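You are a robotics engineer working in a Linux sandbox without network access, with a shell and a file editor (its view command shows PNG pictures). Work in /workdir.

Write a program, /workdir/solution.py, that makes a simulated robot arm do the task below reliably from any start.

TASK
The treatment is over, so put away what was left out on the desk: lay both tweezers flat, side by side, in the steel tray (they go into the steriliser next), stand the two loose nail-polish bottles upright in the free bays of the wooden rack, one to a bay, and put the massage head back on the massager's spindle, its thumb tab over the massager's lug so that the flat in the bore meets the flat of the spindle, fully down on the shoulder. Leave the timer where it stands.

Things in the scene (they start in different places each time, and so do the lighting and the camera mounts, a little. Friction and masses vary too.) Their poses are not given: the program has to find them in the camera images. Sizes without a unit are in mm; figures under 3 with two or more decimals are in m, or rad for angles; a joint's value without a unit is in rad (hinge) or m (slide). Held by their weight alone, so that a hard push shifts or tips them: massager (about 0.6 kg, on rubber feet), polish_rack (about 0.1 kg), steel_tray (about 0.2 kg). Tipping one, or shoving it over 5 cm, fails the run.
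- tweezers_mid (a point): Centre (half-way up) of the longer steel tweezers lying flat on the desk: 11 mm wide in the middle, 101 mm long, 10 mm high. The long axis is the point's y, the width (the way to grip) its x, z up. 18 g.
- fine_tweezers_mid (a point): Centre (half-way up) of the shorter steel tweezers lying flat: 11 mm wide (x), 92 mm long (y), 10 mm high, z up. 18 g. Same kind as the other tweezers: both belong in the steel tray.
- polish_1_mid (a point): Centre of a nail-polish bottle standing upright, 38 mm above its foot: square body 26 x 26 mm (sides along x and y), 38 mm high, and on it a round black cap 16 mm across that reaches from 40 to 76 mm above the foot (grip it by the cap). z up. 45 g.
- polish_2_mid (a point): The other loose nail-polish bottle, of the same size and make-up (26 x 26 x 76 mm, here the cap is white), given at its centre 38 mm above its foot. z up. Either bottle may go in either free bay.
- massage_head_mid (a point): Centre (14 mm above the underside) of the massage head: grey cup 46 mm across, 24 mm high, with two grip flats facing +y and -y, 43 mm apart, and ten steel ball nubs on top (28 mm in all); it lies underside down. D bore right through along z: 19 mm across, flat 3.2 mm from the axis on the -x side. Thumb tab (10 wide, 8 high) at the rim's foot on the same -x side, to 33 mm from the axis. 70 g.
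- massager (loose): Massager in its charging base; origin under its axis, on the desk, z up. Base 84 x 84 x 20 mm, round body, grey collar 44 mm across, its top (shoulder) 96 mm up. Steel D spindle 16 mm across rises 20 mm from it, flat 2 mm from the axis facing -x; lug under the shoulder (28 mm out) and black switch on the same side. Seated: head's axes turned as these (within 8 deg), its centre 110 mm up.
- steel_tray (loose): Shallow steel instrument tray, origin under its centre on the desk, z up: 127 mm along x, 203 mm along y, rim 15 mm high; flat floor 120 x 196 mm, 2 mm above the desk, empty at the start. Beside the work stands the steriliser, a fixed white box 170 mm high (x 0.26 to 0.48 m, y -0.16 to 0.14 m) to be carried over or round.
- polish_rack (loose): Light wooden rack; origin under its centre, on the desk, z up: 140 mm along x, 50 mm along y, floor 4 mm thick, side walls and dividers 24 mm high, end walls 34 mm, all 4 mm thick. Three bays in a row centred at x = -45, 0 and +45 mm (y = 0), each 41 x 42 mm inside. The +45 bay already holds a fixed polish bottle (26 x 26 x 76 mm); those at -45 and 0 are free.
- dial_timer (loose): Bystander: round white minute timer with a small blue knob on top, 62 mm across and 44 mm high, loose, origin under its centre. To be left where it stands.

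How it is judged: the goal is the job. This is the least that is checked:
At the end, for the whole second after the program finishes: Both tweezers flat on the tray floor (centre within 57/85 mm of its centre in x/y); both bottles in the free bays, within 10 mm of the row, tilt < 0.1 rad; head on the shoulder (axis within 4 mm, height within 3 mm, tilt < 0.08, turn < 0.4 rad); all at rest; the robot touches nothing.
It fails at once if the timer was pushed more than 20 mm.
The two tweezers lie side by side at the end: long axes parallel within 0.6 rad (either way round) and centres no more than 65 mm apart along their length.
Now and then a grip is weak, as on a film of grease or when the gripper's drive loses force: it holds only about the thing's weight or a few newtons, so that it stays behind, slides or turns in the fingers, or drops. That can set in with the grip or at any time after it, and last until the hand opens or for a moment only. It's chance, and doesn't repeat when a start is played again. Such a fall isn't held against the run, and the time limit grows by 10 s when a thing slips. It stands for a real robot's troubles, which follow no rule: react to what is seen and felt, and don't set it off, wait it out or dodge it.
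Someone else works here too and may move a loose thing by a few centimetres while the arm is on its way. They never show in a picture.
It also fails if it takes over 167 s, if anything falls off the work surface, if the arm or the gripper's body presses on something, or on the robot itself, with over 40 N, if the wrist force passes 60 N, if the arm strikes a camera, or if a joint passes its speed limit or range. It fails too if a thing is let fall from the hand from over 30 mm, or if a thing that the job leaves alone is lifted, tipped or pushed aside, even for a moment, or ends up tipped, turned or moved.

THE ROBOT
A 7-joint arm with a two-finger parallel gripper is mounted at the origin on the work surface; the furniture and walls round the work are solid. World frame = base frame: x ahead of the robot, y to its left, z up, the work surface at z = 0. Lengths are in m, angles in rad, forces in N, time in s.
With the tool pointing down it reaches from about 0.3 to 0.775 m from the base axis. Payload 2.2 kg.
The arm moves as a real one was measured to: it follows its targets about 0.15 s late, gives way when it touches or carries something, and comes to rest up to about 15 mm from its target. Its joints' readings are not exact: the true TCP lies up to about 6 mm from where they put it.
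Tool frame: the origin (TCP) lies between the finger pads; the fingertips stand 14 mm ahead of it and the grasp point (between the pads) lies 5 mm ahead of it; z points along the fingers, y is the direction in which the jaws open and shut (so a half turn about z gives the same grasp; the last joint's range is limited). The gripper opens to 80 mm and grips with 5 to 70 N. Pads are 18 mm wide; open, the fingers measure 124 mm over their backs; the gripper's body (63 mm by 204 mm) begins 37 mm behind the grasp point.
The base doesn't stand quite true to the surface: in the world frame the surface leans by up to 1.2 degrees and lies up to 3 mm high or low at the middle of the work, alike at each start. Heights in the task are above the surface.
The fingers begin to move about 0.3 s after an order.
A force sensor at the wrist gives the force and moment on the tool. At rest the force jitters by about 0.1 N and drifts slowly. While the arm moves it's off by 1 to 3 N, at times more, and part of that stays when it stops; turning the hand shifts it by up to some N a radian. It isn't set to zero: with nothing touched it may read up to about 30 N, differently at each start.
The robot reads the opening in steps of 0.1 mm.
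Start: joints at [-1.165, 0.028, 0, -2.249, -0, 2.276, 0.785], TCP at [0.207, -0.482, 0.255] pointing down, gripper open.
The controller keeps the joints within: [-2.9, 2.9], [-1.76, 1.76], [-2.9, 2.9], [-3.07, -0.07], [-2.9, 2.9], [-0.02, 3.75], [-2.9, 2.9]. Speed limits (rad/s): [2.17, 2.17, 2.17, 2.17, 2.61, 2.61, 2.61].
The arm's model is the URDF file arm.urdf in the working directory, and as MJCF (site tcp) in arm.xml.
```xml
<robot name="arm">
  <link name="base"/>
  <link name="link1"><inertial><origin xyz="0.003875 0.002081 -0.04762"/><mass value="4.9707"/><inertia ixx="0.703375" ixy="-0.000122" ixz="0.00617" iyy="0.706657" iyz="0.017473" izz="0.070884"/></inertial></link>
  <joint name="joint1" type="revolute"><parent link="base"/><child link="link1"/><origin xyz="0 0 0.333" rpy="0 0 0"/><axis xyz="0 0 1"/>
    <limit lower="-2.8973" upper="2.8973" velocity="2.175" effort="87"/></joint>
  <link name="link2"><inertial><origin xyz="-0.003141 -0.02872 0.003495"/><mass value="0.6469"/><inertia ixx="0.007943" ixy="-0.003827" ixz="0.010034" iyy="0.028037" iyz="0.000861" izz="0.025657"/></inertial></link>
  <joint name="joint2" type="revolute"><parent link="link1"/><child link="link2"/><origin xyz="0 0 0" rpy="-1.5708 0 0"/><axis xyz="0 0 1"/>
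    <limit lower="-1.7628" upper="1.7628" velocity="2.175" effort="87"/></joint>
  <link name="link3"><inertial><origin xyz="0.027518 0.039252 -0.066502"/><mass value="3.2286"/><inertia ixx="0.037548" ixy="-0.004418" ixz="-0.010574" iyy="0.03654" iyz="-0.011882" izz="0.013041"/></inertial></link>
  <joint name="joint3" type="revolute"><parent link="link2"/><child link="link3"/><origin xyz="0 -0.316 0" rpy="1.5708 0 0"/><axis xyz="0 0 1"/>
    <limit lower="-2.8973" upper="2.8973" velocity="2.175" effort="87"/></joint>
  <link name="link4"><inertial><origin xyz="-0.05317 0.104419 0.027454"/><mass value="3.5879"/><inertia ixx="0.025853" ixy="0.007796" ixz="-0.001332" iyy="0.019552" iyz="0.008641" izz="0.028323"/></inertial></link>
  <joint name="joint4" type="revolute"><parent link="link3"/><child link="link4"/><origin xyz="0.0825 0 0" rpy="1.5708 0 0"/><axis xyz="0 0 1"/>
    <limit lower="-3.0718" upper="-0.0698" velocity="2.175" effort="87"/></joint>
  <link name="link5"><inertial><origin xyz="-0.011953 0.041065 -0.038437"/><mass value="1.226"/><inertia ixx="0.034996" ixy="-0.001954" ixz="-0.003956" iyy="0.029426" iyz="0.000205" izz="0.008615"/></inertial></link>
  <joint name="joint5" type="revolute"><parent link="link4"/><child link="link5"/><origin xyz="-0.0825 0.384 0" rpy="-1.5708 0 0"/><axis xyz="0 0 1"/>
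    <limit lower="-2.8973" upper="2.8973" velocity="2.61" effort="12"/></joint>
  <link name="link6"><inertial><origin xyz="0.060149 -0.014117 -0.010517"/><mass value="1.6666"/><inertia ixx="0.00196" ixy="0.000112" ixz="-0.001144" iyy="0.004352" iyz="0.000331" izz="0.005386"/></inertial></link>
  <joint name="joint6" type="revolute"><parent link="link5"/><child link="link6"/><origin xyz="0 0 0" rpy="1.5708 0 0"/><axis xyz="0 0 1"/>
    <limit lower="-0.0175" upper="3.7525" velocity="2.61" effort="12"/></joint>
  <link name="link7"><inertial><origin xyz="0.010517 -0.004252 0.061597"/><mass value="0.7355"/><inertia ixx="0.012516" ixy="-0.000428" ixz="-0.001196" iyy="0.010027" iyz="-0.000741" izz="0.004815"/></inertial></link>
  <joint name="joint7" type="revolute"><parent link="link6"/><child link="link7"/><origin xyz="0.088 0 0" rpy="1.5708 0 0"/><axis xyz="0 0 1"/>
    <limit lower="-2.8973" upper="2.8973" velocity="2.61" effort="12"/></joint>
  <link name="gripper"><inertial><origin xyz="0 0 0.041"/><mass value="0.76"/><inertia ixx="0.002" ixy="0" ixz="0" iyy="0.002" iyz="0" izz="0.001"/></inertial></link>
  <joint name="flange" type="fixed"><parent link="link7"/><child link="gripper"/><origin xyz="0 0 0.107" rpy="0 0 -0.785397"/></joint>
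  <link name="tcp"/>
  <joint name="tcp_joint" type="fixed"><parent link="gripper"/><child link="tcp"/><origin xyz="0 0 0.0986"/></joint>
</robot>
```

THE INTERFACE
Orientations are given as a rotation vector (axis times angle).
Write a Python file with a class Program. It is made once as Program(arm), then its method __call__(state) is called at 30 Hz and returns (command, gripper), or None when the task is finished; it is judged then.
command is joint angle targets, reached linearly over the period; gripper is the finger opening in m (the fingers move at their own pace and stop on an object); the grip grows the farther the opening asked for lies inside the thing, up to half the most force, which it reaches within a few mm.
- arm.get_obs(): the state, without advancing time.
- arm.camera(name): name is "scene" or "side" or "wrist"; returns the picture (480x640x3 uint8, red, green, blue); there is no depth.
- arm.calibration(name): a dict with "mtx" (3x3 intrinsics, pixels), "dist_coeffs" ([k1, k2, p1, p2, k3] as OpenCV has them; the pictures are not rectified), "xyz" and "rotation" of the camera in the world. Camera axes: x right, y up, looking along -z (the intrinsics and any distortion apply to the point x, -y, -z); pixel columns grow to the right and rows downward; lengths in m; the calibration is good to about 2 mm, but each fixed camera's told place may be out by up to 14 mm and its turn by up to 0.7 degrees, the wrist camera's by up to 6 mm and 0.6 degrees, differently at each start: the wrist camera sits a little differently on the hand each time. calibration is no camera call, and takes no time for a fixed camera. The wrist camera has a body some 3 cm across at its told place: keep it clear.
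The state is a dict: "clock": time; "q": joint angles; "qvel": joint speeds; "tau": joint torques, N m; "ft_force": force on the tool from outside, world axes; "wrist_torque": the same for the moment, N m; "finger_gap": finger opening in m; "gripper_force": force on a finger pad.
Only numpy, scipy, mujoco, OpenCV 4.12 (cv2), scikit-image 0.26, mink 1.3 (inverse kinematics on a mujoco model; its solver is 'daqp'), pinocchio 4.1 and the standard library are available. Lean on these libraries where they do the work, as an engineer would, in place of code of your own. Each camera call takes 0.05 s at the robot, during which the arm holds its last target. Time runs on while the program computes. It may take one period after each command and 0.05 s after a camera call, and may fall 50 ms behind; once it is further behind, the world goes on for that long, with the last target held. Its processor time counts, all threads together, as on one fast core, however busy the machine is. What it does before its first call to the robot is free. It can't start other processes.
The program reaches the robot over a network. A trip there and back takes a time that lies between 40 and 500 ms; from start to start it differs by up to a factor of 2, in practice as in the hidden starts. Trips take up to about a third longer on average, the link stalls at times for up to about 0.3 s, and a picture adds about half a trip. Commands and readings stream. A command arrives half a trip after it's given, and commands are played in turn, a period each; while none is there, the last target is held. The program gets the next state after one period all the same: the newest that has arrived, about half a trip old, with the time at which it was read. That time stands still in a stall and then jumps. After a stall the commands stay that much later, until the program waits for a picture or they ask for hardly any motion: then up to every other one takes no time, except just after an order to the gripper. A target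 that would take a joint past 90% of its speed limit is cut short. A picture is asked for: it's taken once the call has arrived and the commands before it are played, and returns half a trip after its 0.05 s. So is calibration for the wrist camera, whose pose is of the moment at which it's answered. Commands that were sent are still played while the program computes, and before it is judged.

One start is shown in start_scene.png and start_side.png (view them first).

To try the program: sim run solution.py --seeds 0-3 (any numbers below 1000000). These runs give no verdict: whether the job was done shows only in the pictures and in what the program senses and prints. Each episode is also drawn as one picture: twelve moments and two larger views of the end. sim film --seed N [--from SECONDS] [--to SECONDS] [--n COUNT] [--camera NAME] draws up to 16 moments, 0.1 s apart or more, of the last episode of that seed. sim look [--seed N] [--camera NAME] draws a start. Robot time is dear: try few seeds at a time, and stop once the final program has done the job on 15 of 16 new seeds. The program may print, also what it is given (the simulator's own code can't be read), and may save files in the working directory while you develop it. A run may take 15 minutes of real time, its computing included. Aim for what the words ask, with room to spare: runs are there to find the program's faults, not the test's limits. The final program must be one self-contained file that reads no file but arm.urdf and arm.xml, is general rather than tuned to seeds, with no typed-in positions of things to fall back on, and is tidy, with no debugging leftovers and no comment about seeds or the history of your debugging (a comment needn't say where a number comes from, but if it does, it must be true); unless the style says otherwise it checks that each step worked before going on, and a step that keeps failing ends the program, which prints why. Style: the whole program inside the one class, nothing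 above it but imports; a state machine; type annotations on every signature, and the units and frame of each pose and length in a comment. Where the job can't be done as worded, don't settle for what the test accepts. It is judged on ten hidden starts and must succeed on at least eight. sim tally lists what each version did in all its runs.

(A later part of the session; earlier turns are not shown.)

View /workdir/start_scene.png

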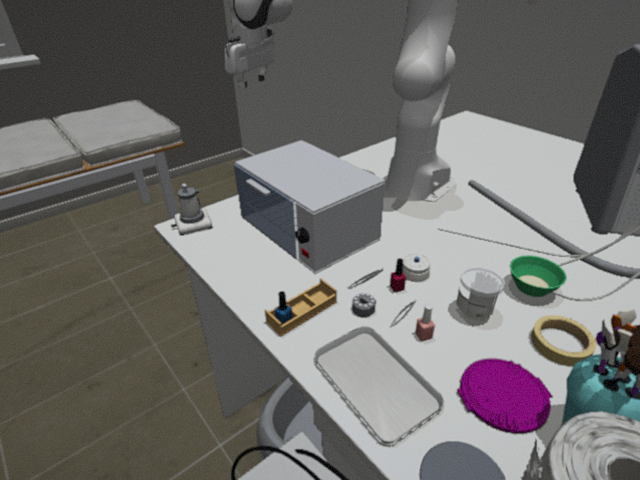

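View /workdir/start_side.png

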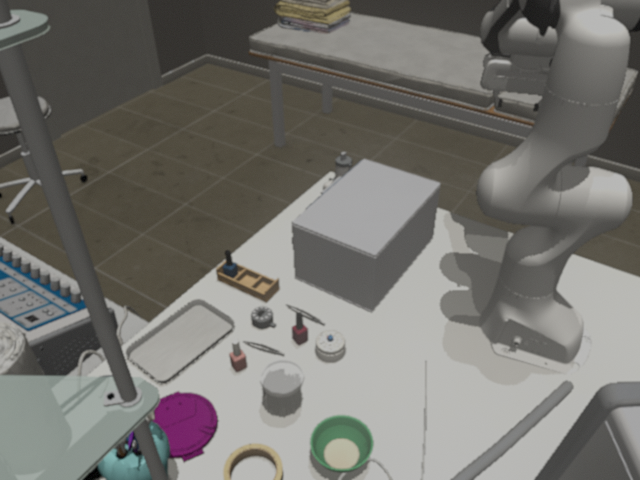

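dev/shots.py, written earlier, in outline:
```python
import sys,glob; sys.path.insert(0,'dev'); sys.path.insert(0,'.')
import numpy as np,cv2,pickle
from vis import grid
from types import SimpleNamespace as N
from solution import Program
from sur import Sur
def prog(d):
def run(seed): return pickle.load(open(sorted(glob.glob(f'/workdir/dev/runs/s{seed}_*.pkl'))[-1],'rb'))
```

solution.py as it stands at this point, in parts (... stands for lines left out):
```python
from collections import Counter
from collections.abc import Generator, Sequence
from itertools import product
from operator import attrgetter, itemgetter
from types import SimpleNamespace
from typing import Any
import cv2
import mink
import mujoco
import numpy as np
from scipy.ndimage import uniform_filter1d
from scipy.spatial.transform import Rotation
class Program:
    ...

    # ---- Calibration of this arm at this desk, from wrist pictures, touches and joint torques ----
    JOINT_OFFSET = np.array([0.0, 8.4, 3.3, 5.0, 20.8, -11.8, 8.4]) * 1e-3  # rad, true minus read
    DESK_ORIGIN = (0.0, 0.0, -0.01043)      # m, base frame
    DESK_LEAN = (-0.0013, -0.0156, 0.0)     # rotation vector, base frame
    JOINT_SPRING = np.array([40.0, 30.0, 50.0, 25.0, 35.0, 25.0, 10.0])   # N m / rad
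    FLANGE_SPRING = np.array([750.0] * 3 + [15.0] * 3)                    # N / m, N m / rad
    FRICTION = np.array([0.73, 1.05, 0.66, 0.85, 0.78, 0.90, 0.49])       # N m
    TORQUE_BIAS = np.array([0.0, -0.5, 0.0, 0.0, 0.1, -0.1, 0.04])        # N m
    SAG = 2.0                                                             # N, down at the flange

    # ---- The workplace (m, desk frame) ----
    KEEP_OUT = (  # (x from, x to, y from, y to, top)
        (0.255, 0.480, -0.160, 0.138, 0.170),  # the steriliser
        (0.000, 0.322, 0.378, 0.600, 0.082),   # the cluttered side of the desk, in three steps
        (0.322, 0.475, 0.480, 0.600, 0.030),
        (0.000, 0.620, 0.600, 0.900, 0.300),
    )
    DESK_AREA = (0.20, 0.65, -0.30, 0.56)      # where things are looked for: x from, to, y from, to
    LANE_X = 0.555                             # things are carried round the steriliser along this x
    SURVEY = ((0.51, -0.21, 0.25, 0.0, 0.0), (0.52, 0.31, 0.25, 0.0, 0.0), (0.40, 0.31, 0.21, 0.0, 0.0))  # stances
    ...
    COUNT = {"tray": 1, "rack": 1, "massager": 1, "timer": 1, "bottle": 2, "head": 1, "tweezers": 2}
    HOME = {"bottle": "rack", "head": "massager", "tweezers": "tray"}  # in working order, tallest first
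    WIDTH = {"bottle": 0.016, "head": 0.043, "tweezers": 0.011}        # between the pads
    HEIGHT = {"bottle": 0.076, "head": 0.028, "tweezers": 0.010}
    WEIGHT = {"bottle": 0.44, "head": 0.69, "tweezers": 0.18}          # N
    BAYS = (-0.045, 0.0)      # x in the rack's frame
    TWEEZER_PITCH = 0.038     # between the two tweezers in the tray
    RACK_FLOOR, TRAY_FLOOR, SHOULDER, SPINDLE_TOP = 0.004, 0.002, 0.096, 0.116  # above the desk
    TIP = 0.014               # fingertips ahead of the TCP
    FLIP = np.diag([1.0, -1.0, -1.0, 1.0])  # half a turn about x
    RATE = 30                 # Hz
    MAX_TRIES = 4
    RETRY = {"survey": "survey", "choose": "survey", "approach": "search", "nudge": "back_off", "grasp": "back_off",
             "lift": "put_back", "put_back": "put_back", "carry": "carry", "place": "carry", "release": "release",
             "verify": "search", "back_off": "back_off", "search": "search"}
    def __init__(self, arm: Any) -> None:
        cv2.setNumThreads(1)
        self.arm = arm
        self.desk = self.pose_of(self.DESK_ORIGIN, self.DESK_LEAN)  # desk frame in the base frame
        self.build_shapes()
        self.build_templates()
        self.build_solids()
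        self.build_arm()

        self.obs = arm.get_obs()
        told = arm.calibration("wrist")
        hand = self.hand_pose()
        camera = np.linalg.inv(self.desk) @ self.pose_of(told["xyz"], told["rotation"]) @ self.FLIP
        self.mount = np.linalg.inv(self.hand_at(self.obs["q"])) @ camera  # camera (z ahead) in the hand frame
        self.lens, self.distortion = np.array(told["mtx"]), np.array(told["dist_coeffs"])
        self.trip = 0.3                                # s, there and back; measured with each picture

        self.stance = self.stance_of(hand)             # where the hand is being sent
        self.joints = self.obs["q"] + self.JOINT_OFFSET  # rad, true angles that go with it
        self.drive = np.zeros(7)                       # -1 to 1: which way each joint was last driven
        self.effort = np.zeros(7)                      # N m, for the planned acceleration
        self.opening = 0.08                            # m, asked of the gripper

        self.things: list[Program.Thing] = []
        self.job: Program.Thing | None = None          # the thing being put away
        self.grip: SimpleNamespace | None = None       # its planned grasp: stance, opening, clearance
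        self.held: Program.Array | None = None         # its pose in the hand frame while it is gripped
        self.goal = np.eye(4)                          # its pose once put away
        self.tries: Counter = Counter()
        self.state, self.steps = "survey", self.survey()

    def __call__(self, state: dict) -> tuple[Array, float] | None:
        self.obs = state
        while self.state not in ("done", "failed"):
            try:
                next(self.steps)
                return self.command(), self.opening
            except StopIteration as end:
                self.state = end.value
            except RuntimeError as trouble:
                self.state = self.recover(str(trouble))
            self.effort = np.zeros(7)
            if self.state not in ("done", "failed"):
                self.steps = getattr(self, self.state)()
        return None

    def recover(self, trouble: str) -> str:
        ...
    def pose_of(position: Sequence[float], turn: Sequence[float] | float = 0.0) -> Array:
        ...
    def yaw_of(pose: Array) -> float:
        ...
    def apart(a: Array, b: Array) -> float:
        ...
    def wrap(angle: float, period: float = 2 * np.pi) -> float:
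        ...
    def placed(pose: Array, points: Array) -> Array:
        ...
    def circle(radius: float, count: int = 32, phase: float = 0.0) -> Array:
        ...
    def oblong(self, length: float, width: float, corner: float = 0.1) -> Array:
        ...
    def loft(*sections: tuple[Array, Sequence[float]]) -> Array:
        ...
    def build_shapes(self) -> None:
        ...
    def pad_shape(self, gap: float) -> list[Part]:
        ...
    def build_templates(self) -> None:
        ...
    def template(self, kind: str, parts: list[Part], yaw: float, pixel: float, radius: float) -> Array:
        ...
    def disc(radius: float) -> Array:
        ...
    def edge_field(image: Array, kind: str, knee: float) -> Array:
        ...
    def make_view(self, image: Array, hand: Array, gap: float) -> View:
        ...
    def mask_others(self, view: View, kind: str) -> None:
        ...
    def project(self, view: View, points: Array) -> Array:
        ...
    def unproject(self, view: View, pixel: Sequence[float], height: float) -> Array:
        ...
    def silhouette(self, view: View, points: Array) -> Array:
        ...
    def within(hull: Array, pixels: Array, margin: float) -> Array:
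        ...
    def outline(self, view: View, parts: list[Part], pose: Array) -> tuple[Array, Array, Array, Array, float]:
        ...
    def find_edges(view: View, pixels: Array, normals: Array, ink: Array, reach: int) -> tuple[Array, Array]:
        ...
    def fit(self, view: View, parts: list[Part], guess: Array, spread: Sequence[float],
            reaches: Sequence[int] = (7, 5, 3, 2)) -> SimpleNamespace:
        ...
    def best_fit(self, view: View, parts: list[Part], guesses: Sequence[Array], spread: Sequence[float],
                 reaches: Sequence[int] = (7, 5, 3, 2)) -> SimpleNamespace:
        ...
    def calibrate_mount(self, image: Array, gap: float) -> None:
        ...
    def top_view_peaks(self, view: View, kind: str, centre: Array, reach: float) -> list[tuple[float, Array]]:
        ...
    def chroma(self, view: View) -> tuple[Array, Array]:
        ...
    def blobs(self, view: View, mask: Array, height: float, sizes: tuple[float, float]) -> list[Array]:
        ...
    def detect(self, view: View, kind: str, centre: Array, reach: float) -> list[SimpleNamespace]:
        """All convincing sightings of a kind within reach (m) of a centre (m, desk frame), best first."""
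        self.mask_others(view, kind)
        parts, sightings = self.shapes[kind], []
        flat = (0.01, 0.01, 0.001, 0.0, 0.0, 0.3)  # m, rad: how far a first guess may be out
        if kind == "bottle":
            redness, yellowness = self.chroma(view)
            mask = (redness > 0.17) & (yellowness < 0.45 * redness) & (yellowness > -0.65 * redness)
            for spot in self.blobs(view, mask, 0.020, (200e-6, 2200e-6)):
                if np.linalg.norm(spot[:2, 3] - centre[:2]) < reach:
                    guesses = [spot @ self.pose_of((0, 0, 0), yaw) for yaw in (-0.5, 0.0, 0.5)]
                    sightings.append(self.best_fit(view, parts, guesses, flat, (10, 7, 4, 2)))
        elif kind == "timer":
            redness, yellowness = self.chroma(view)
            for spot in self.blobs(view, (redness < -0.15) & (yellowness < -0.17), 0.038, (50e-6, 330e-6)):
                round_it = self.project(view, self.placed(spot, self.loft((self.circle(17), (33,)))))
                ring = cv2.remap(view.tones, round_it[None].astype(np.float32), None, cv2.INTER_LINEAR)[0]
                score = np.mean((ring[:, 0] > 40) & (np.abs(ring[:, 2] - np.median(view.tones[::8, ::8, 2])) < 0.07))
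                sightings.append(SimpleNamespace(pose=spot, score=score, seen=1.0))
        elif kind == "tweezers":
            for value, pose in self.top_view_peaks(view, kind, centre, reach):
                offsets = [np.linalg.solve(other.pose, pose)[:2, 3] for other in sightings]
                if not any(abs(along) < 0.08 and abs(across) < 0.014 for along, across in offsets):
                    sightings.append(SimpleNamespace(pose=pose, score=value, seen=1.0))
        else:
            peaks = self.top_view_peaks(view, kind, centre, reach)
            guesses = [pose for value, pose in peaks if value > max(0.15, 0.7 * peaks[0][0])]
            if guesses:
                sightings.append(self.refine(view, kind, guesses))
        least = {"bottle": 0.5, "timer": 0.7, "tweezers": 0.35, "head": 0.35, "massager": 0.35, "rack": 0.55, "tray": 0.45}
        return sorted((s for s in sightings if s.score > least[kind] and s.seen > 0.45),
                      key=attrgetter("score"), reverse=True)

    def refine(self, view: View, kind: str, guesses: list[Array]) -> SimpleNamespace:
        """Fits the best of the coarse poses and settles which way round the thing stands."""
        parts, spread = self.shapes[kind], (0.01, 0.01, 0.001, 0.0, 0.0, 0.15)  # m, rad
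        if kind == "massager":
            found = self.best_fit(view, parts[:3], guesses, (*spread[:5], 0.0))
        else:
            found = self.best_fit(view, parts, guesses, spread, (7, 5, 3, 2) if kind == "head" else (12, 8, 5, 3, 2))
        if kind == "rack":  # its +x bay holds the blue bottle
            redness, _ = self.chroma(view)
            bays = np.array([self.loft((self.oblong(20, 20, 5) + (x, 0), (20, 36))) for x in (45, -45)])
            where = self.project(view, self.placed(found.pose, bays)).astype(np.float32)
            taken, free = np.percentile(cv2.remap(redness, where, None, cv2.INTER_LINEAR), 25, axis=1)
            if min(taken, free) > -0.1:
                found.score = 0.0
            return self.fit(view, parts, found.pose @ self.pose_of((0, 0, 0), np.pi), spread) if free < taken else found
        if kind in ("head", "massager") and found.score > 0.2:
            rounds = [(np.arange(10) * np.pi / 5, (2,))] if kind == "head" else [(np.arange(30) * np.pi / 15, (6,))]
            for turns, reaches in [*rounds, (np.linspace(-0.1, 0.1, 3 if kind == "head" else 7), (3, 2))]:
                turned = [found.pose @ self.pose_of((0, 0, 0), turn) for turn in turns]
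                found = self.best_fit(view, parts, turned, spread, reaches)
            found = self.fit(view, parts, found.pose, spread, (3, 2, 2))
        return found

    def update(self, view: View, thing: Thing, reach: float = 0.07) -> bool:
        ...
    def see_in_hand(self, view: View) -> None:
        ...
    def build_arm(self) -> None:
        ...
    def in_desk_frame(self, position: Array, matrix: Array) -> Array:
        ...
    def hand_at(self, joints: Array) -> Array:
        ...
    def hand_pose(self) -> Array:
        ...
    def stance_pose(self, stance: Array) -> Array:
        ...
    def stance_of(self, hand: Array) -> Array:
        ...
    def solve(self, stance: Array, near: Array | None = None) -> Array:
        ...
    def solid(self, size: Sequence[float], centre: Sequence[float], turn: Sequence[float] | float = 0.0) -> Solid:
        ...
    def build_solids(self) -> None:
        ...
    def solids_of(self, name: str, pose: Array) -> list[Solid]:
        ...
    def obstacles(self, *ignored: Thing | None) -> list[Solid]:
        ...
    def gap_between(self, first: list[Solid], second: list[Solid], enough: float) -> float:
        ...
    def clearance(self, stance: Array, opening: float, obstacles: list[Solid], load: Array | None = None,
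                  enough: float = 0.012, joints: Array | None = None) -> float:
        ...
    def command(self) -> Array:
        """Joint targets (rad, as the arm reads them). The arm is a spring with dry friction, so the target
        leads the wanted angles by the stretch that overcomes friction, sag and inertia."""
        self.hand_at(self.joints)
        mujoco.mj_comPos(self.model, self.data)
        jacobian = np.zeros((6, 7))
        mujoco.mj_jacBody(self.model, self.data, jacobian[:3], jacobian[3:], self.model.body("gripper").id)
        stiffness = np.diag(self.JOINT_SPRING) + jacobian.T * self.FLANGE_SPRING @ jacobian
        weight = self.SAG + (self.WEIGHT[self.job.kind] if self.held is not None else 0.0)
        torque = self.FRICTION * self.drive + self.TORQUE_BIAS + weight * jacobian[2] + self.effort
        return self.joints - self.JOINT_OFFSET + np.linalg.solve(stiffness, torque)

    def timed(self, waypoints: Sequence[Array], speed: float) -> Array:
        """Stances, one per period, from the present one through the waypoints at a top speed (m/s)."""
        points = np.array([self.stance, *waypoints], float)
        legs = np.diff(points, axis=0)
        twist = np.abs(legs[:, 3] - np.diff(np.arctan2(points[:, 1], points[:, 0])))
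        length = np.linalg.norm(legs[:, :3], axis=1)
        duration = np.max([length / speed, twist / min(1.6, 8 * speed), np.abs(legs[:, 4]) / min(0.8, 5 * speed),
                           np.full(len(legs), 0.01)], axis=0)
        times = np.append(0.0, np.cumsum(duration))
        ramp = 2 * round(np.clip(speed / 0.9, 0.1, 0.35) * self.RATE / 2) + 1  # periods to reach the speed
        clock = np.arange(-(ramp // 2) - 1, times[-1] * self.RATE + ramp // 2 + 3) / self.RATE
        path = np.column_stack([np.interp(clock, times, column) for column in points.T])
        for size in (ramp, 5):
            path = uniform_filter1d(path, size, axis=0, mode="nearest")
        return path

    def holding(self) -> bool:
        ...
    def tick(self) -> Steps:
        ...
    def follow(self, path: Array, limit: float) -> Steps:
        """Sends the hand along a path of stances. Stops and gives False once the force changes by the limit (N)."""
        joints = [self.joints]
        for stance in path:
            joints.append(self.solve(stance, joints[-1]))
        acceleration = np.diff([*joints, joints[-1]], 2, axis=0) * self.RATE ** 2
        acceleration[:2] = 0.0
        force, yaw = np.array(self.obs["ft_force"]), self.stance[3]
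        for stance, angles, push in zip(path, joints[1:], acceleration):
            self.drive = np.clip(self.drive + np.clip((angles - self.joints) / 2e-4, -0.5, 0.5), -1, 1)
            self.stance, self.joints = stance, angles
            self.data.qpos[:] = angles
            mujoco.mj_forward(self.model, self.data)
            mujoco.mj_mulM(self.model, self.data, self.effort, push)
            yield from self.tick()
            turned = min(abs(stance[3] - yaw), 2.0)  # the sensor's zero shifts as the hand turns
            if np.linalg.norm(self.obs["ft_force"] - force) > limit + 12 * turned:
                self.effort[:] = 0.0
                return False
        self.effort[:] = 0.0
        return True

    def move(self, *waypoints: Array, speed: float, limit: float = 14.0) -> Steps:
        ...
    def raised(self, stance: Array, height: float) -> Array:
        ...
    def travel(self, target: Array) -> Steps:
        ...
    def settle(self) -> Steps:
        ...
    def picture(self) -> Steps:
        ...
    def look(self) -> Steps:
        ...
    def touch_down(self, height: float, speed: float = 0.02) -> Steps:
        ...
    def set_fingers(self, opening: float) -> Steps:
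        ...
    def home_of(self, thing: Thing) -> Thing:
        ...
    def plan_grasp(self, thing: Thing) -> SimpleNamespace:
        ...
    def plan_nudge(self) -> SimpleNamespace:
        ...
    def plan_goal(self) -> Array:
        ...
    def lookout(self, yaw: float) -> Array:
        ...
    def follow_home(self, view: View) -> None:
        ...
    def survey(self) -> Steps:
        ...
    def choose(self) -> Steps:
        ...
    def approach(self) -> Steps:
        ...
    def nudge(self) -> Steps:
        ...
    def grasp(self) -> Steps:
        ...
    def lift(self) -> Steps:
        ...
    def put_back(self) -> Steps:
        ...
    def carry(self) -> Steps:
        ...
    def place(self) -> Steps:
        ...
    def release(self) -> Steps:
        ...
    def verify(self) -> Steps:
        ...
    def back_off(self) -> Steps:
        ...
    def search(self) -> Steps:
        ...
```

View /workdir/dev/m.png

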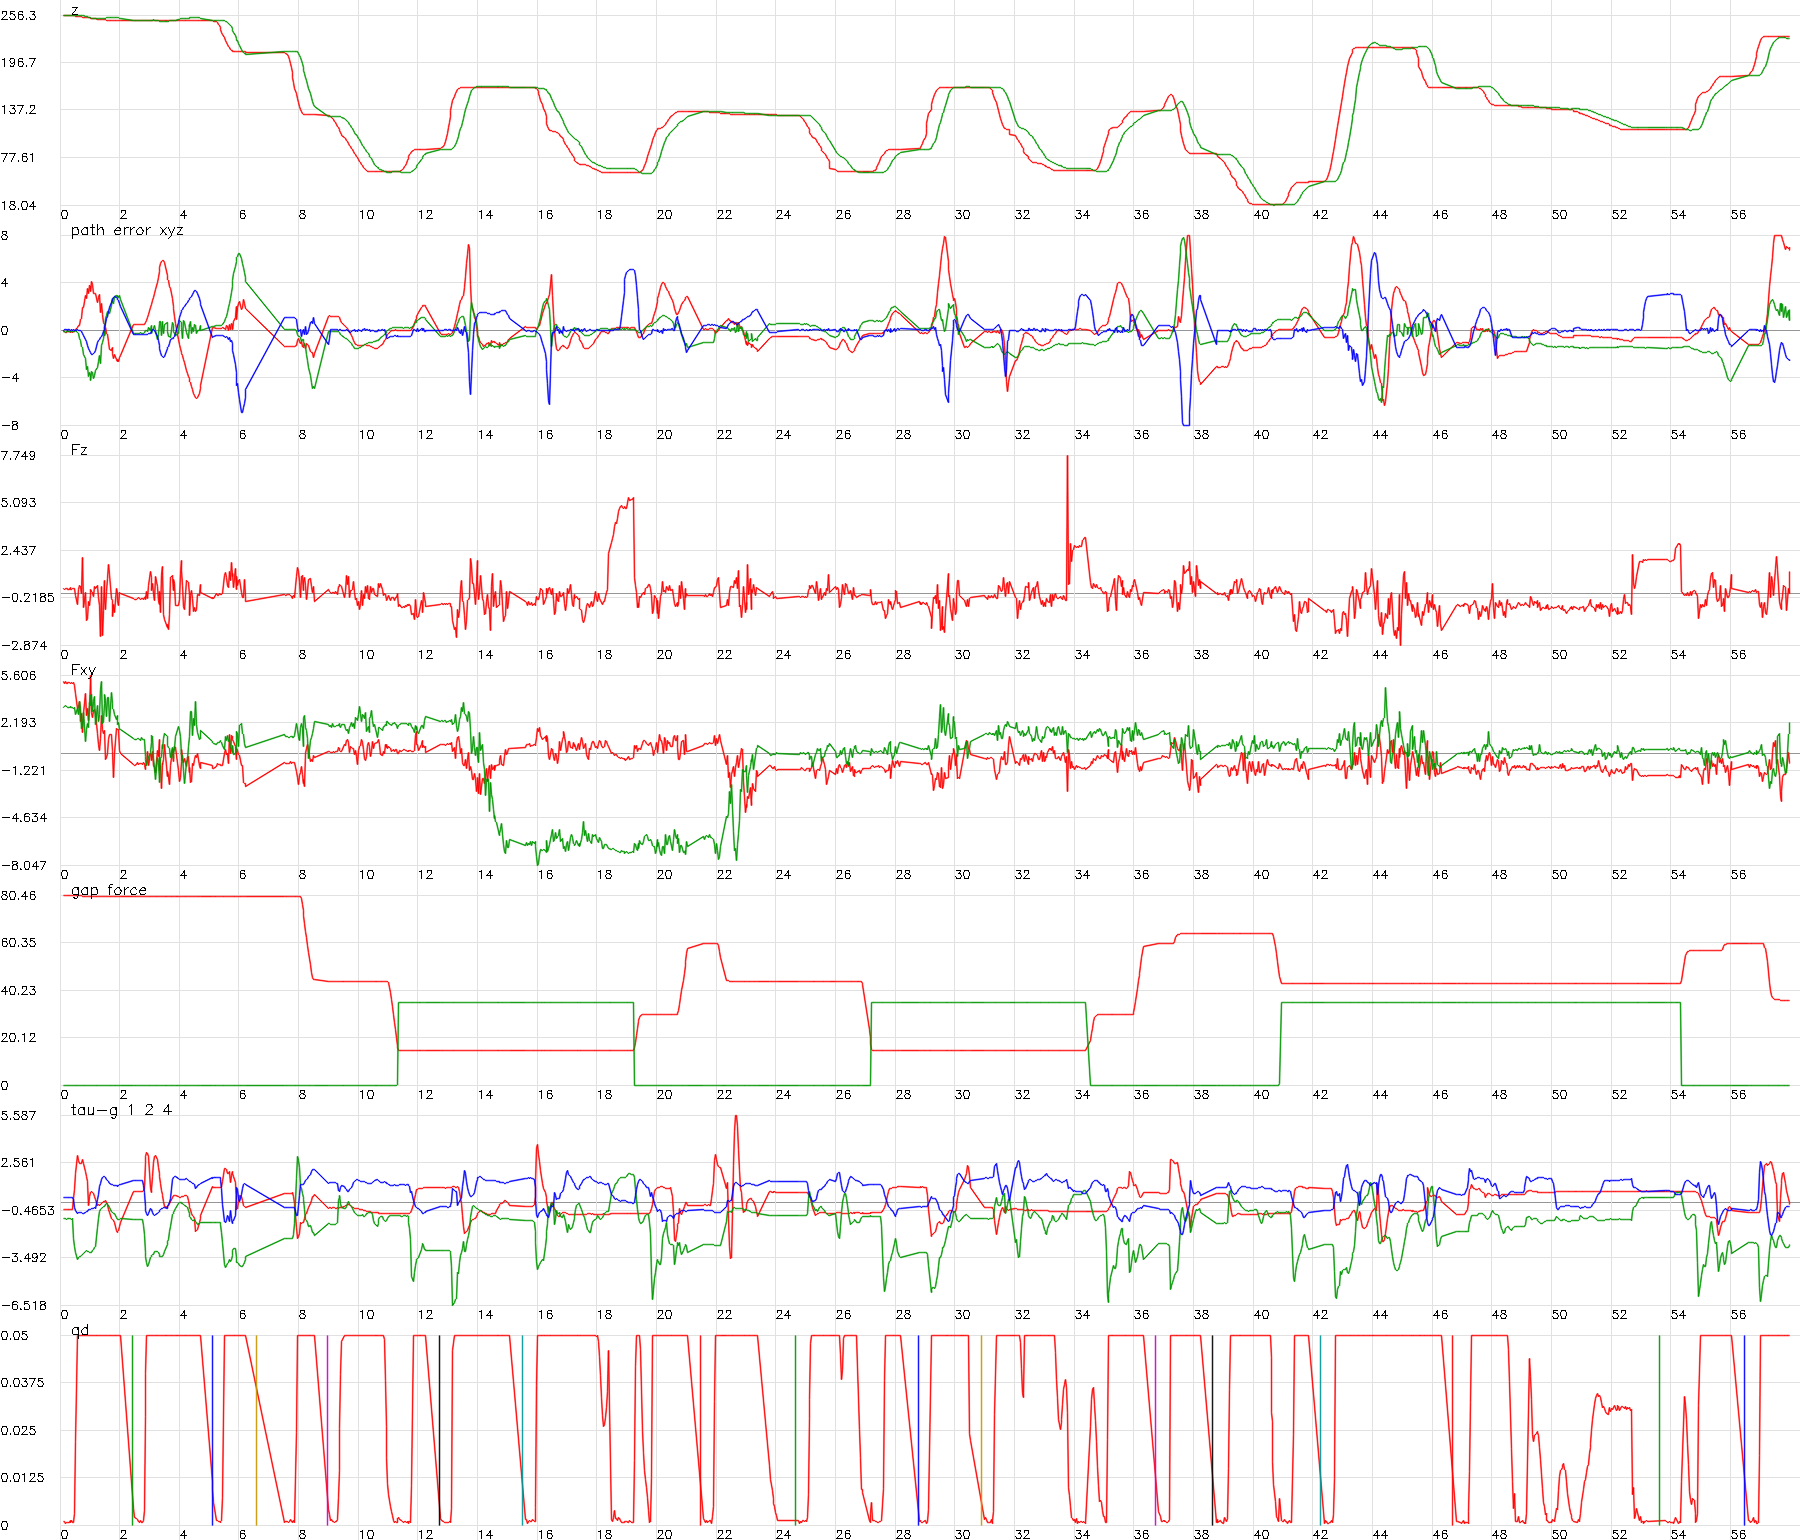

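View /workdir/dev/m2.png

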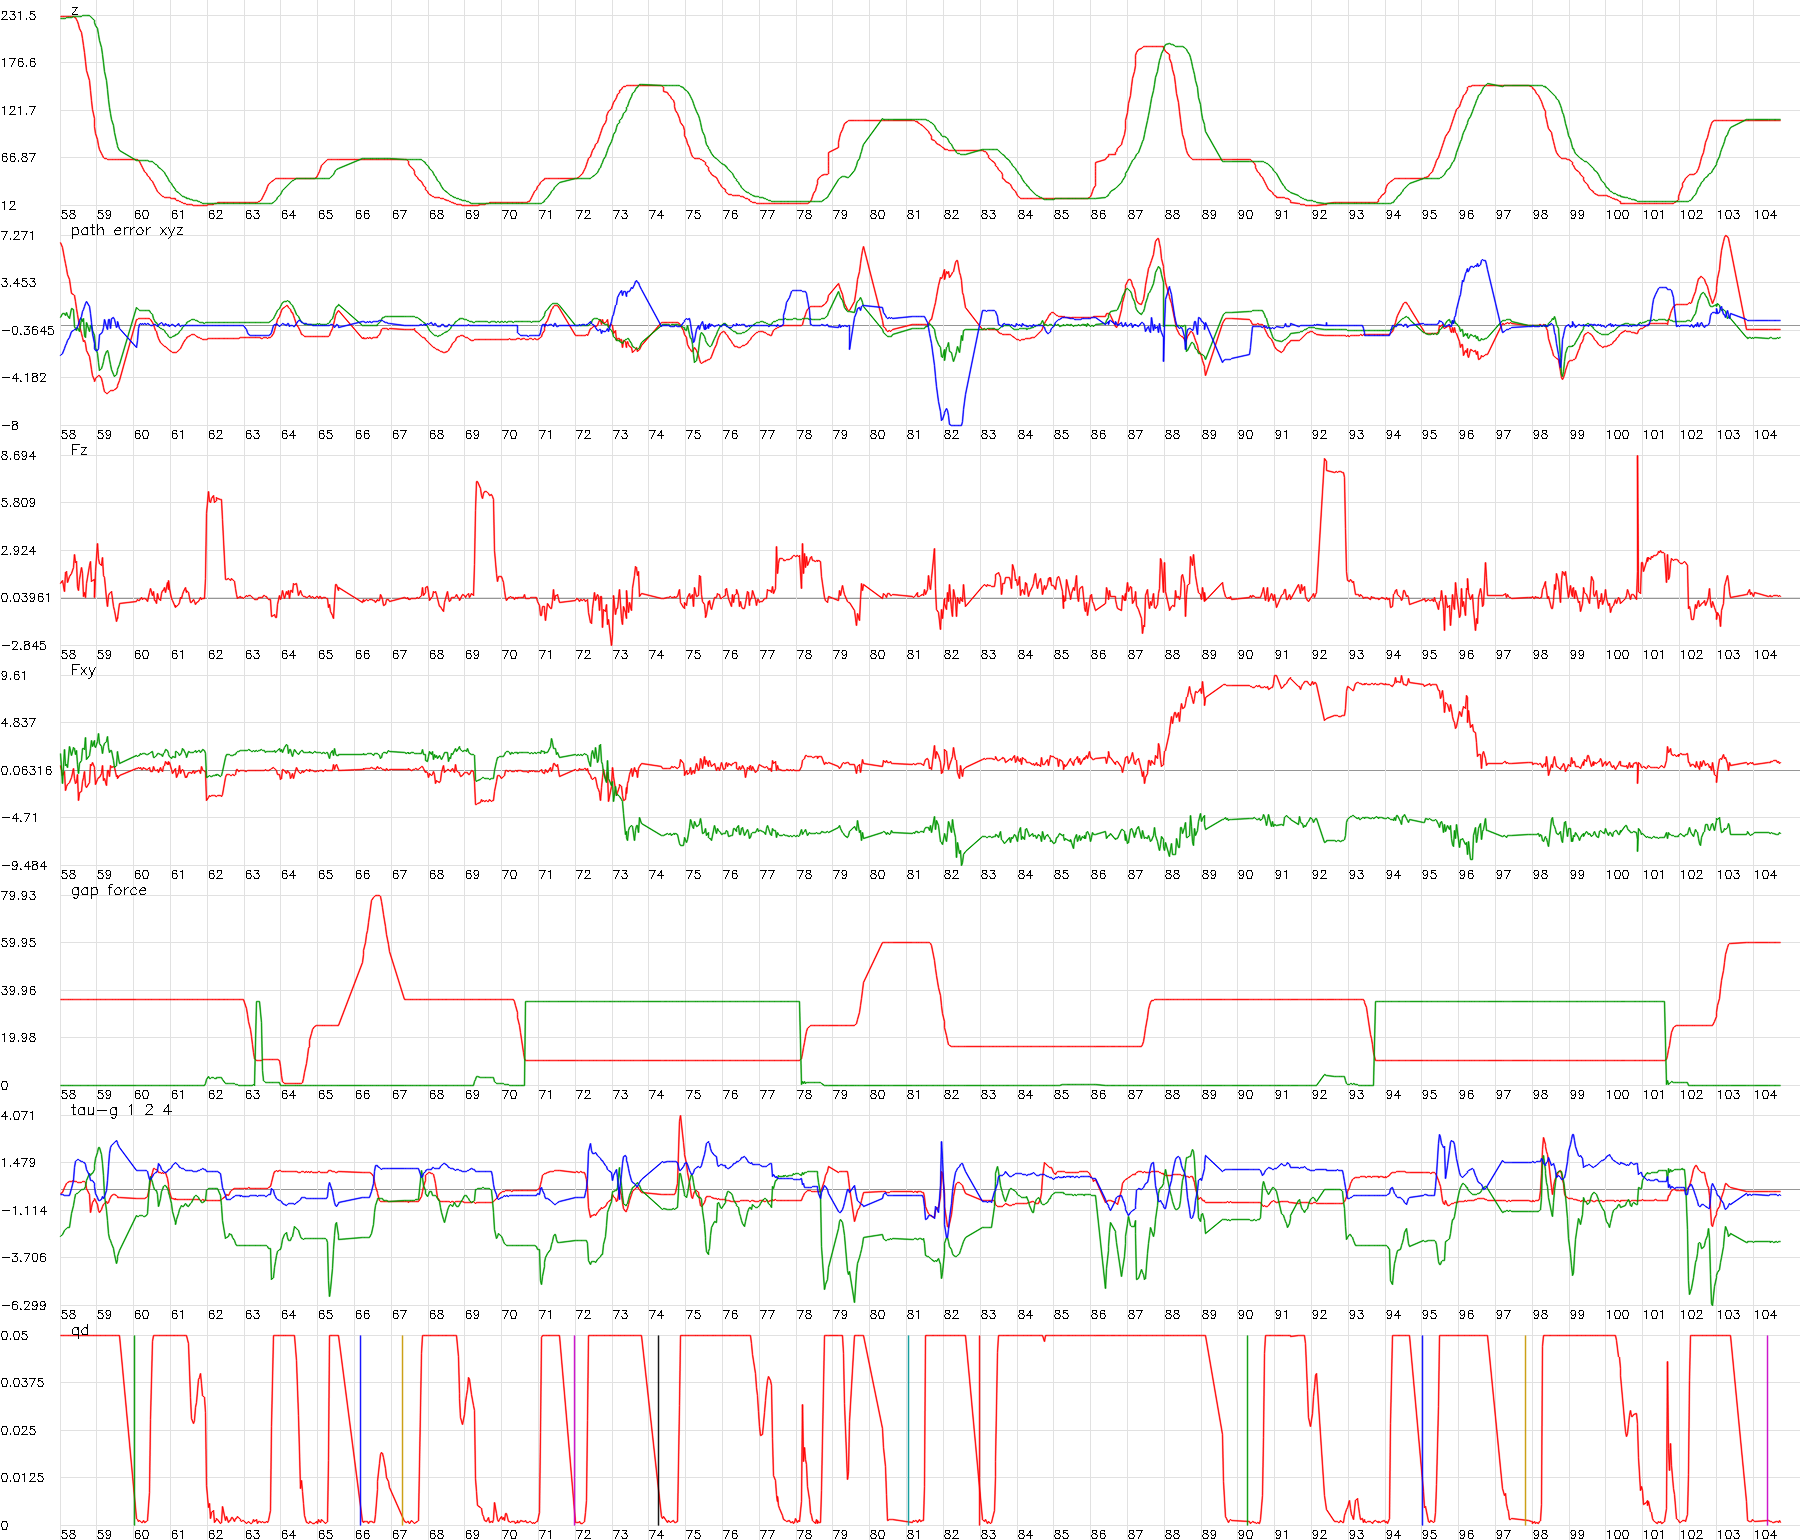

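```bash
cd /workdir && cat > dev/a5.py <<'E'
import sys,mujoco; sys.path.insert(0,'dev')
from shots import *
d=run(0); P=prog(d); L=d['log'][:-1]; m,dd=P.model,P.data; m.opt.gravity[2]=-9.81
q=np.array([l[0]['q'] for l in L]); c=np.array([l[1] for l in L]); qd=np.array([l[0]['qvel'] for l in L]); tau=np.array([l[0]['tau'] for l in L]); F=np.array([l[0]['ft_force'] for l in L]); gf=np.array([l[0]['gripper_force'] for l in L])
t=np.array([l[0]['clock'] for l in L])
G=[];K=[];Jz=[]
for x in q:
    dd.qpos[:]=x; mujoco.mj_forward(m,dd); G.append(dd.qfrc_bias.copy()); J=np.zeros((6,7)); mujoco.mj_jacBody(m,dd,J[:3],J[3:],m.nbody-1); K.append(np.diag(P.JOINT_SPRING)+J.T*P.FLANGE_SPRING@J); Jz.append(J[2])
G=np.array(G);K=np.array(K);Jz=np.array(Jz); r=tau-G
rest=np.array([i>=9 and np.abs(c[i-9:i+1]-c[i]).max()<1e-6 and np.abs(qd[i]).max()<0.005 for i in range(len(L))])
ex=r-np.einsum('nij,nj->ni',K,c-q)
print(rest.sum())
for j in range(7):
    A=np.c_[np.ones(len(q)),np.sin(q[:,0]),Jz[:,j]][rest]; x=np.linalg.lstsq(A,ex[rest,j],rcond=None)[0]; print('extra',j+1,x,np.std(ex[rest,j]).round(3),np.std(A@x-ex[rest,j]).round(3))
acc=np.abs(np.roll(qd,-3,0)-np.roll(qd,3,0)).max(1); free=(np.abs(F[:,2]-np.median(F[:,2]))<1)&(acc<.03)
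W={'bottle':.44,'head':.69,'tweezers':.18}; gap=np.array([l[0]['finger_gap'] for l in L]); w=np.where(gf>20,np.where(gap>.03,.69,np.where(gap>.013,.44,.18)),0)
for j in range(7):
    k=free&(np.abs(qd[:,j])>.01)
    if k.sum()<10: print(j+1,'few'); continue
    A=np.c_[np.sign(qd[:,j]),qd[:,j],np.ones(len(q)),np.sin(q[:,0]),Jz[:,j]][k]; y=(r[:,j]-w*Jz[:,j])[k]; x=np.linalg.solve(A.T@A+np.diag([0,.1,0,.1,.01]),A.T@y); print('slip',j+1,k.sum(),(qd[k,j]>0).sum(),x,np.std(A@x-y).round(2))
E
python dev/a5.py
```

```text
170
extra 1 [0.07 0.69 0.  ] 0.234 0.071
extra 2 [-0.13  0.27  0.17] 0.167 0.141
extra 3 [0.03 0.54 2.71] 0.183 0.046
extra 4 [-0.53  0.01  0.61] 0.065 0.055
extra 5 [-0.04 -0.01  6.21] 0.017 0.016
extra 6 [ 0.21  0.02 -3.21] 0.032 0.031
extra 7 [-0.05  0.    0.  ] 0.009 0.009
slip 1 49 19 [ 0.8  -1.08 -0.15  0.34  0.  ] 0.21
slip 2 295 261 [ 1.43 -0.62 -1.06 -0.    1.7 ] 0.25
3 few
slip 4 191 158 [ 0.93 -1.05 -0.78  0.14  3.01] 0.15
slip 5 54 16 [ 0.81 -0.17 -0.15  0.39  0.04] 0.04
slip 6 273 231 [ 0.92  0.14 -0.2   0.14  1.53] 0.09
slip 7 86 51 [ 0.5  -0.05 -0.    0.    0.  ] 0.01
```

```bash
cd /workdir && python - <<'E'
s=open('solution.py').read()
def rep(a,b):
    global s
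    assert s.count(a)==1,(s.count(a),a)
    s=s.replace(a,b)
rep('''    FRICTION = np.array([0.73, 1.05, 0.66, 0.85, 0.78, 0.90, 0.49])       # N m
    TORQUE_BIAS = np.array([0.0, -0.5, 0.0, 0.0, 0.1, -0.1, 0.04])        # N m
''','''    JOINT_DAMPING = np.array([4.0, 6.0, 5.0, 5.0, 3.0, 2.0, 1.0])         # N m s / rad
    FLANGE_DAMPING = np.array([37.0] * 3 + [2.0] * 3)                     # N s / m, N m s / rad
    FRICTION = np.array([0.74, 1.10, 0.66, 0.86, 0.79, 0.90, 0.49])       # N m
    TORQUE_BIAS = np.array([0.0, -0.4, 0.19, -0.08, -0.1, -0.1, 0.04])    # N m
    TORQUE_SWING = np.array([-0.69, -0.27, -0.54, 0.0, 0.39, 0.0, 0.0])   # N m, times the sine of joint 1
''')
rep('''        self.effort = np.zeros(7)                      # N m, for the planned acceleration
''','''        self.motion = np.zeros((2, 7))                 # planned joint speeds (rad/s) and accelerations (rad/s^2)
''')
rep("            self.effort = np.zeros(7)\n","            self.motion = np.zeros((2, 7))\n")
a=s.index("        self.hand_at(self.joints)\n        mujoco.mj_comPos"); b=s.index("        return self.joints - self.JOINT_OFFSET")
s=s[:a]+'''        self.data.qpos[:] = self.joints
        mujoco.mj_forward(self.model, self.data)
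        jacobian, torque = np.zeros((6, 7)), np.zeros(7)
        mujoco.mj_jacBody(self.model, self.data, jacobian[:3], jacobian[3:], self.model.body("gripper").id)
        stiffness = np.diag(self.JOINT_SPRING) + jacobian.T * self.FLANGE_SPRING @ jacobian
        damping = np.diag(self.JOINT_DAMPING) + jacobian.T * self.FLANGE_DAMPING @ jacobian
        weight = self.SAG + (self.WEIGHT[self.job.kind] if self.held is not None else 0.0)
        mujoco.mj_mulM(self.model, self.data, torque, self.motion[1])
        torque += damping @ self.motion[0] + self.FRICTION * self.drive + weight * jacobian[2]
        torque += self.TORQUE_BIAS + self.TORQUE_SWING * np.sin(self.joints[0])
'''+s[b:]
rep("friction, sag and inertia","friction, damping, inertia and sag")
a=s.index("        acceleration = np.diff([*joints"); b=s.index("    def move(")
s=s[:a]+'''        speeds = np.gradient(joints[1:], axis=0) * self.RATE
        motions = np.stack([speeds, np.gradient(speeds, axis=0) * self.RATE], axis=1)
        force, yaw, free = np.array(self.obs["ft_force"]), self.stance[3], True
        for stance, angles, self.motion in zip(path, joints[1:], motions):
            self.drive = np.clip(self.drive + np.clip((angles - self.joints) / 2e-4, -0.5, 0.5), -1, 1)
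            self.stance, self.joints = stance, angles
            yield from self.tick()
            turned = min(abs(stance[3] - yaw), 2.0)  # the sensor's zero shifts as the hand turns
            free = np.linalg.norm(self.obs["ft_force"] - force) < limit + 12 * turned
            if not free:
                break
        self.motion = np.zeros((2, 7))
        return free

'''+s[b:]
rep('''        parts, spread = self.shapes[kind], (0.01, 0.01, 0.001, 0.0, 0.0, 0.15)  # m, rad
''','''        parts = self.shapes[kind]
        spread = (0.01, 0.01, 0.001 if kind == "massager" else 0.0, 0.0, 0.0, 0.15)  # m, rad
''')
rep("flat = (0.01, 0.01, 0.001, 0.0, 0.0, 0.3)","flat = (0.01, 0.01, 0.0, 0.0, 0.0, 0.3)")
rep("np.arange(-(ramp // 2) - 1, times","np.arange(-(ramp // 2) - 2, times")
open('solution.py','w').write(s)
E
cat > dev/go.sh <<'E'
#!/bin/bash
cd /workdir; cat solution.py dev/rec.py > dev/dbg.py
sim run dev/dbg.py --seeds $1 | tee dev/last.txt
python - <<'P'
import re,os,time
for blk in re.split(r'(?m)^(?=seed \d+: )',open('dev/last.txt').read()):
    m=re.match(r'seed (\d+):',blk); t=re.findall(r'saved (\S+)',blk)
    if m:
        n=f'dev/runs/s{m[1]}_{time.strftime("%d%H%M%S")}'; open(n+'.txt','w').write(blk)
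        if t: os.rename(f'dev/runs/{t[-1]}.pkl',n+'.pkl')
P
E
mv dev/runs/s0_*.pkl dev/runs/s0_00.pkl; time dev/go.sh 5-8
```

```text
seed 5: stopped at 24.04 s: the force at the wrist passed 60 N (24.04 s, 1.18 s of it while the program computed)
  peaks (forces smoothed over 0.04 s; joint_speed as a share of its limit): {'wrist_N': 61.87, 'joint_speed': 0.64}
  printed:
      survey 6.3 [tray 561,420,-0.05:0.67] [rack ] [rack 520,-228,-0.05:0.93] [mass 541,206,-0.36:0.63] [time 281,272,0.00:1.00] [bott 352,277,0.07:0.83 394,395,0.35:0.74] [head ] [head 451,269,0.04:0.51] [twee 389,334,0.00:0.97 400,215,0.00:0.97 422,505,0.17:0.70]
      approach 2.3 [bott 352,277,0.00:0.83] room 10 yaw 0.00
      grasp 2.7 gap 14.7 F 35
      lift 1.0 [held 0.7,-0.1,-59.9 y0.00 p-0.013:0.81]
      carry 4.8 [held 0.7,-0.1,-60.1 y0.00 p-0.015:0.81] [rack 520,-228,-0.05:0.65]
      place 3.3 [touch +0.5]
      release 1.4
    23.0 s: bottle 1 is in its place.
      verify 0.9 [fit -0.1,-0.1,0.9 y0.00:0.87]
seed 6: ran (40.71 s, 2.35 s of it while the program computed)
  peaks (forces smoothed over 0.04 s; joint_speed as a share of its limit): {'wrist_N': 5.46, 'joint_speed': 0.63}
  printed:
      survey 6.2 [tray 560,411,-0.02:0.47] [rack ] [rack 557,-237,0.08:0.77] [mass 565,214,-1.70:0.59] [time 284,278,0.00:1.00] [bott 405,401,-0.28:0.89 352,271,-0.06:0.82] [head 452,271,0.19:0.48] [twee 404,217,2.97:1.00 384,342,0.09:0.97 278,469,2.36:0.75]
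      approach 3.0 [bott 406,398,-0.28:0.78] room 12 yaw -0.28
      grasp 2.7 gap 14.8 F 35
    13.3 s, lift bottle 1: cannot make out the bottle in the fingers
      lift 1.0
      put_back 1.9 [touch +0.1]
      back_off 1.7
      search 0.3 [bott 407,401,-0.28:0.75]
      approach 1.2 [bott 407,401,-0.28:0.76] room 12 yaw -0.28
      grasp 2.6 gap 14.8 F 35
    22.0 s, lift bottle 1: cannot make out the bottle in the fingers
      lift 1.0
      put_back 1.9 [touch +0.1]
      back_off 1.6
      search 0.3 [bott 408,405,-0.29:0.77]
      approach 1.1 [bott 408,405,-0.28:0.77] room 12 yaw -0.28
      grasp 2.6 gap 14.8 F 35
      lift 1.0 [held 0.3,0.4,-60.0 y-0.00 p-0.002:0.36]
    35.6 s, carry bottle 1: cannot make out the bottle in the fingers
    36.9 s, carry bottle 1: cannot make out the bottle in the fingers
    38.1 s, carry bottle 1: cannot make out the bottle in the fingers
    39.2 s, carry bottle 1: cannot make out the bottle in the fingers
    Giving up: 'carry bottle 1' failed 4 times.
      carry 8.6
    saved 2269068_2268
seed 7: ran (38.53 s, 1.21 s of it while the program computed)
  peaks (forces smoothed over 0.04 s; joint_speed as a share of its limit): {'wrist_N': 2.95, 'joint_speed': 0.44}
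  printed:
    6.6 s, survey: the finger pads were not found in the wrist picture
    13.6 s, survey: the finger pads were not found in the wrist picture
      survey 20.2 [tray 557,422,3.09:0.66] [rack 548,210,-0.03:0.94] [mass ] [mass 558,-238,0.27:0.60] [time 280,253,0.00:1.00] [bott 351,270,-0.40:0.82 403,392,0.15:0.81] [head 448,270,-0.45:0.56] [twee 389,209,0.26:0.96 392,332,3.05:0.86 424,503,0.17:0.71]
      approach 2.4 [bott 351,271,-0.36:0.80] room 12 yaw -0.36
      grasp 2.7 gap 14.9 F 35
    26.7 s, lift bottle 1: the grip is weak
      lift 1.0 [held 1.5,-1.9,-84.7 y-0.01 p-0.014:0.85]
    29.8 s, put_back bottle 1: felt nothing where there should be a surface
    32.2 s, put_back bottle 1: felt nothing where there should be a surface
    34.6 s, put_back bottle 1: felt nothing where there should be a surface
    37.0 s, put_back bottle 1: felt nothing where there should be a surface
    Giving up: 'put_back bottle 1' failed 4 times.
      put_back 10.7
    saved 2269068_2269
seed 8: ran (106.4 s, 3.3 s of it while the program computed)
  peaks (forces smoothed over 0.04 s; joint_speed as a share of its limit): {'wrist_N': 6.61, 'joint_speed': 0.63}; upsets: ['tweezers was moved 16 mm at 7.7 s']
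  printed:
      survey 6.2 [tray 550,427,0.08:0.63] [rack ] [rack 522,-237,-0.04:0.98] [mass 557,206,-1.67:0.59] [time 280,256,0.00:1.00] [bott 440,271,-0.27:0.82 402,394,0.19:0.74] [head 350,270,-0.48:0.60] [twee 382,214,3.05:1.00 389,332,0.17:0.97 424,503,0.17:0.67]
      approach 2.0 [bott 441,271,-0.28:0.71] room 12 yaw -0.28
      grasp 2.6 gap 14.8 F 35
      lift 0.9 [held 0.5,0.1,-60.5 y-0.00 p-0.002:0.81]
      carry 5.0 [held 0.8,-0.0,-59.9 y0.01 p-0.003:0.82] [rack 522,-236,-0.04:0.77]
      place 3.5 [touch +0.3]
      release 1.4
    22.9 s: bottle 1 is in its place.
      verify 1.0 [fit -0.2,0.1,0.5 y-0.00:0.85]
      approach 3.3 [bott 401,394,0.09:0.75] room 12 yaw 0.09
      grasp 2.8 gap 14.7 F 35
      lift 1.0 [held 0.7,0.2,-60.5 y0.01 p-0.016:0.91]
      carry 4.4 [held 0.8,0.3,-60.6 y0.00 p-0.021:0.93] [rack 522,-237,-0.04:0.93]
      place 3.3 [touch +0.2]
      release 1.4
    40.2 s: bottle 2 is in its place.
      verify 1.0 [fit -0.5,-0.7,-0.9 y0.01:0.93]
      approach 3.5 [twee 388,333,0.17:0.90] room 12 yaw 0.17
      grasp 3.5 [touch -0.5] gap 10.3 F 35
    47.4 s, lift tweezers 2: the tweezers slipped out of the fingers
      lift 0.6
      back_off 1.5
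      search 0.3 [twee 386,331,0.17:0.89]
      approach 2.1 [head 350,270,-0.48:0.63] room 5 yaw -0.48
      grasp 2.5 gap 43.1 F 35
      lift 1.0 [held -1.3,0.1,-20.3 y0.00 p-0.003:0.53]
      carry 2.1 [held -1.3,0.2,-20.4 y0.00 p-0.002:0.52] [mass 558,206,1.48:0.60]
    67.8 s, place head: it came to rest 20 mm too high
      place 10.7 [touch +19.9] [held -1.2,0.3,-20.3 y0.00 p-0.001:0.54]
      carry 1.9 [held -1.3,0.4,-20.4 y-0.00 p-0.003:0.53] [mass 558,205,-1.67:0.54]
    80.2 s, place head: it came to rest 20 mm too high
      place 10.4 [touch +20.2] [held -1.1,0.1,-20.3 y-0.00 p-0.003:0.53]
      carry 2.1 [held -1.3,0.2,-20.5 y-0.00 p-0.002:0.52] [mass 557,207,1.48:0.59]
    92.4 s, place head: it came to rest 20 mm too high
      place 10.1 [touch +20.1] [held -1.3,0.3,-20.4 y0.00 p-0.002:0.53]
      carry 2.1 [held -1.3,0.3,-20.4 y-0.00 p-0.002:0.53] [mass 558,205,-1.67:0.54]
    104.8 s, place head: it came to rest 21 mm too high
    Giving up: 'place head' failed 4 times.
      place 10.4 [touch +20.4] [held -1.1,0.1,-20.3 y-0.00 p-0.002:0.53]
    saved 2269070_2271
seed 5 drawn, picture: /workdir/pics/film_9_5.png
seed 6 drawn, picture: /workdir/pics/film_9_6.png
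seed 7 drawn, picture: /workdir/pics/film_9_7.png
seed 8 drawn, picture: /workdir/pics/film_9_8.png
4 run

real	2m58.194s
user	0m0.062s
sys	0m0.042s
```

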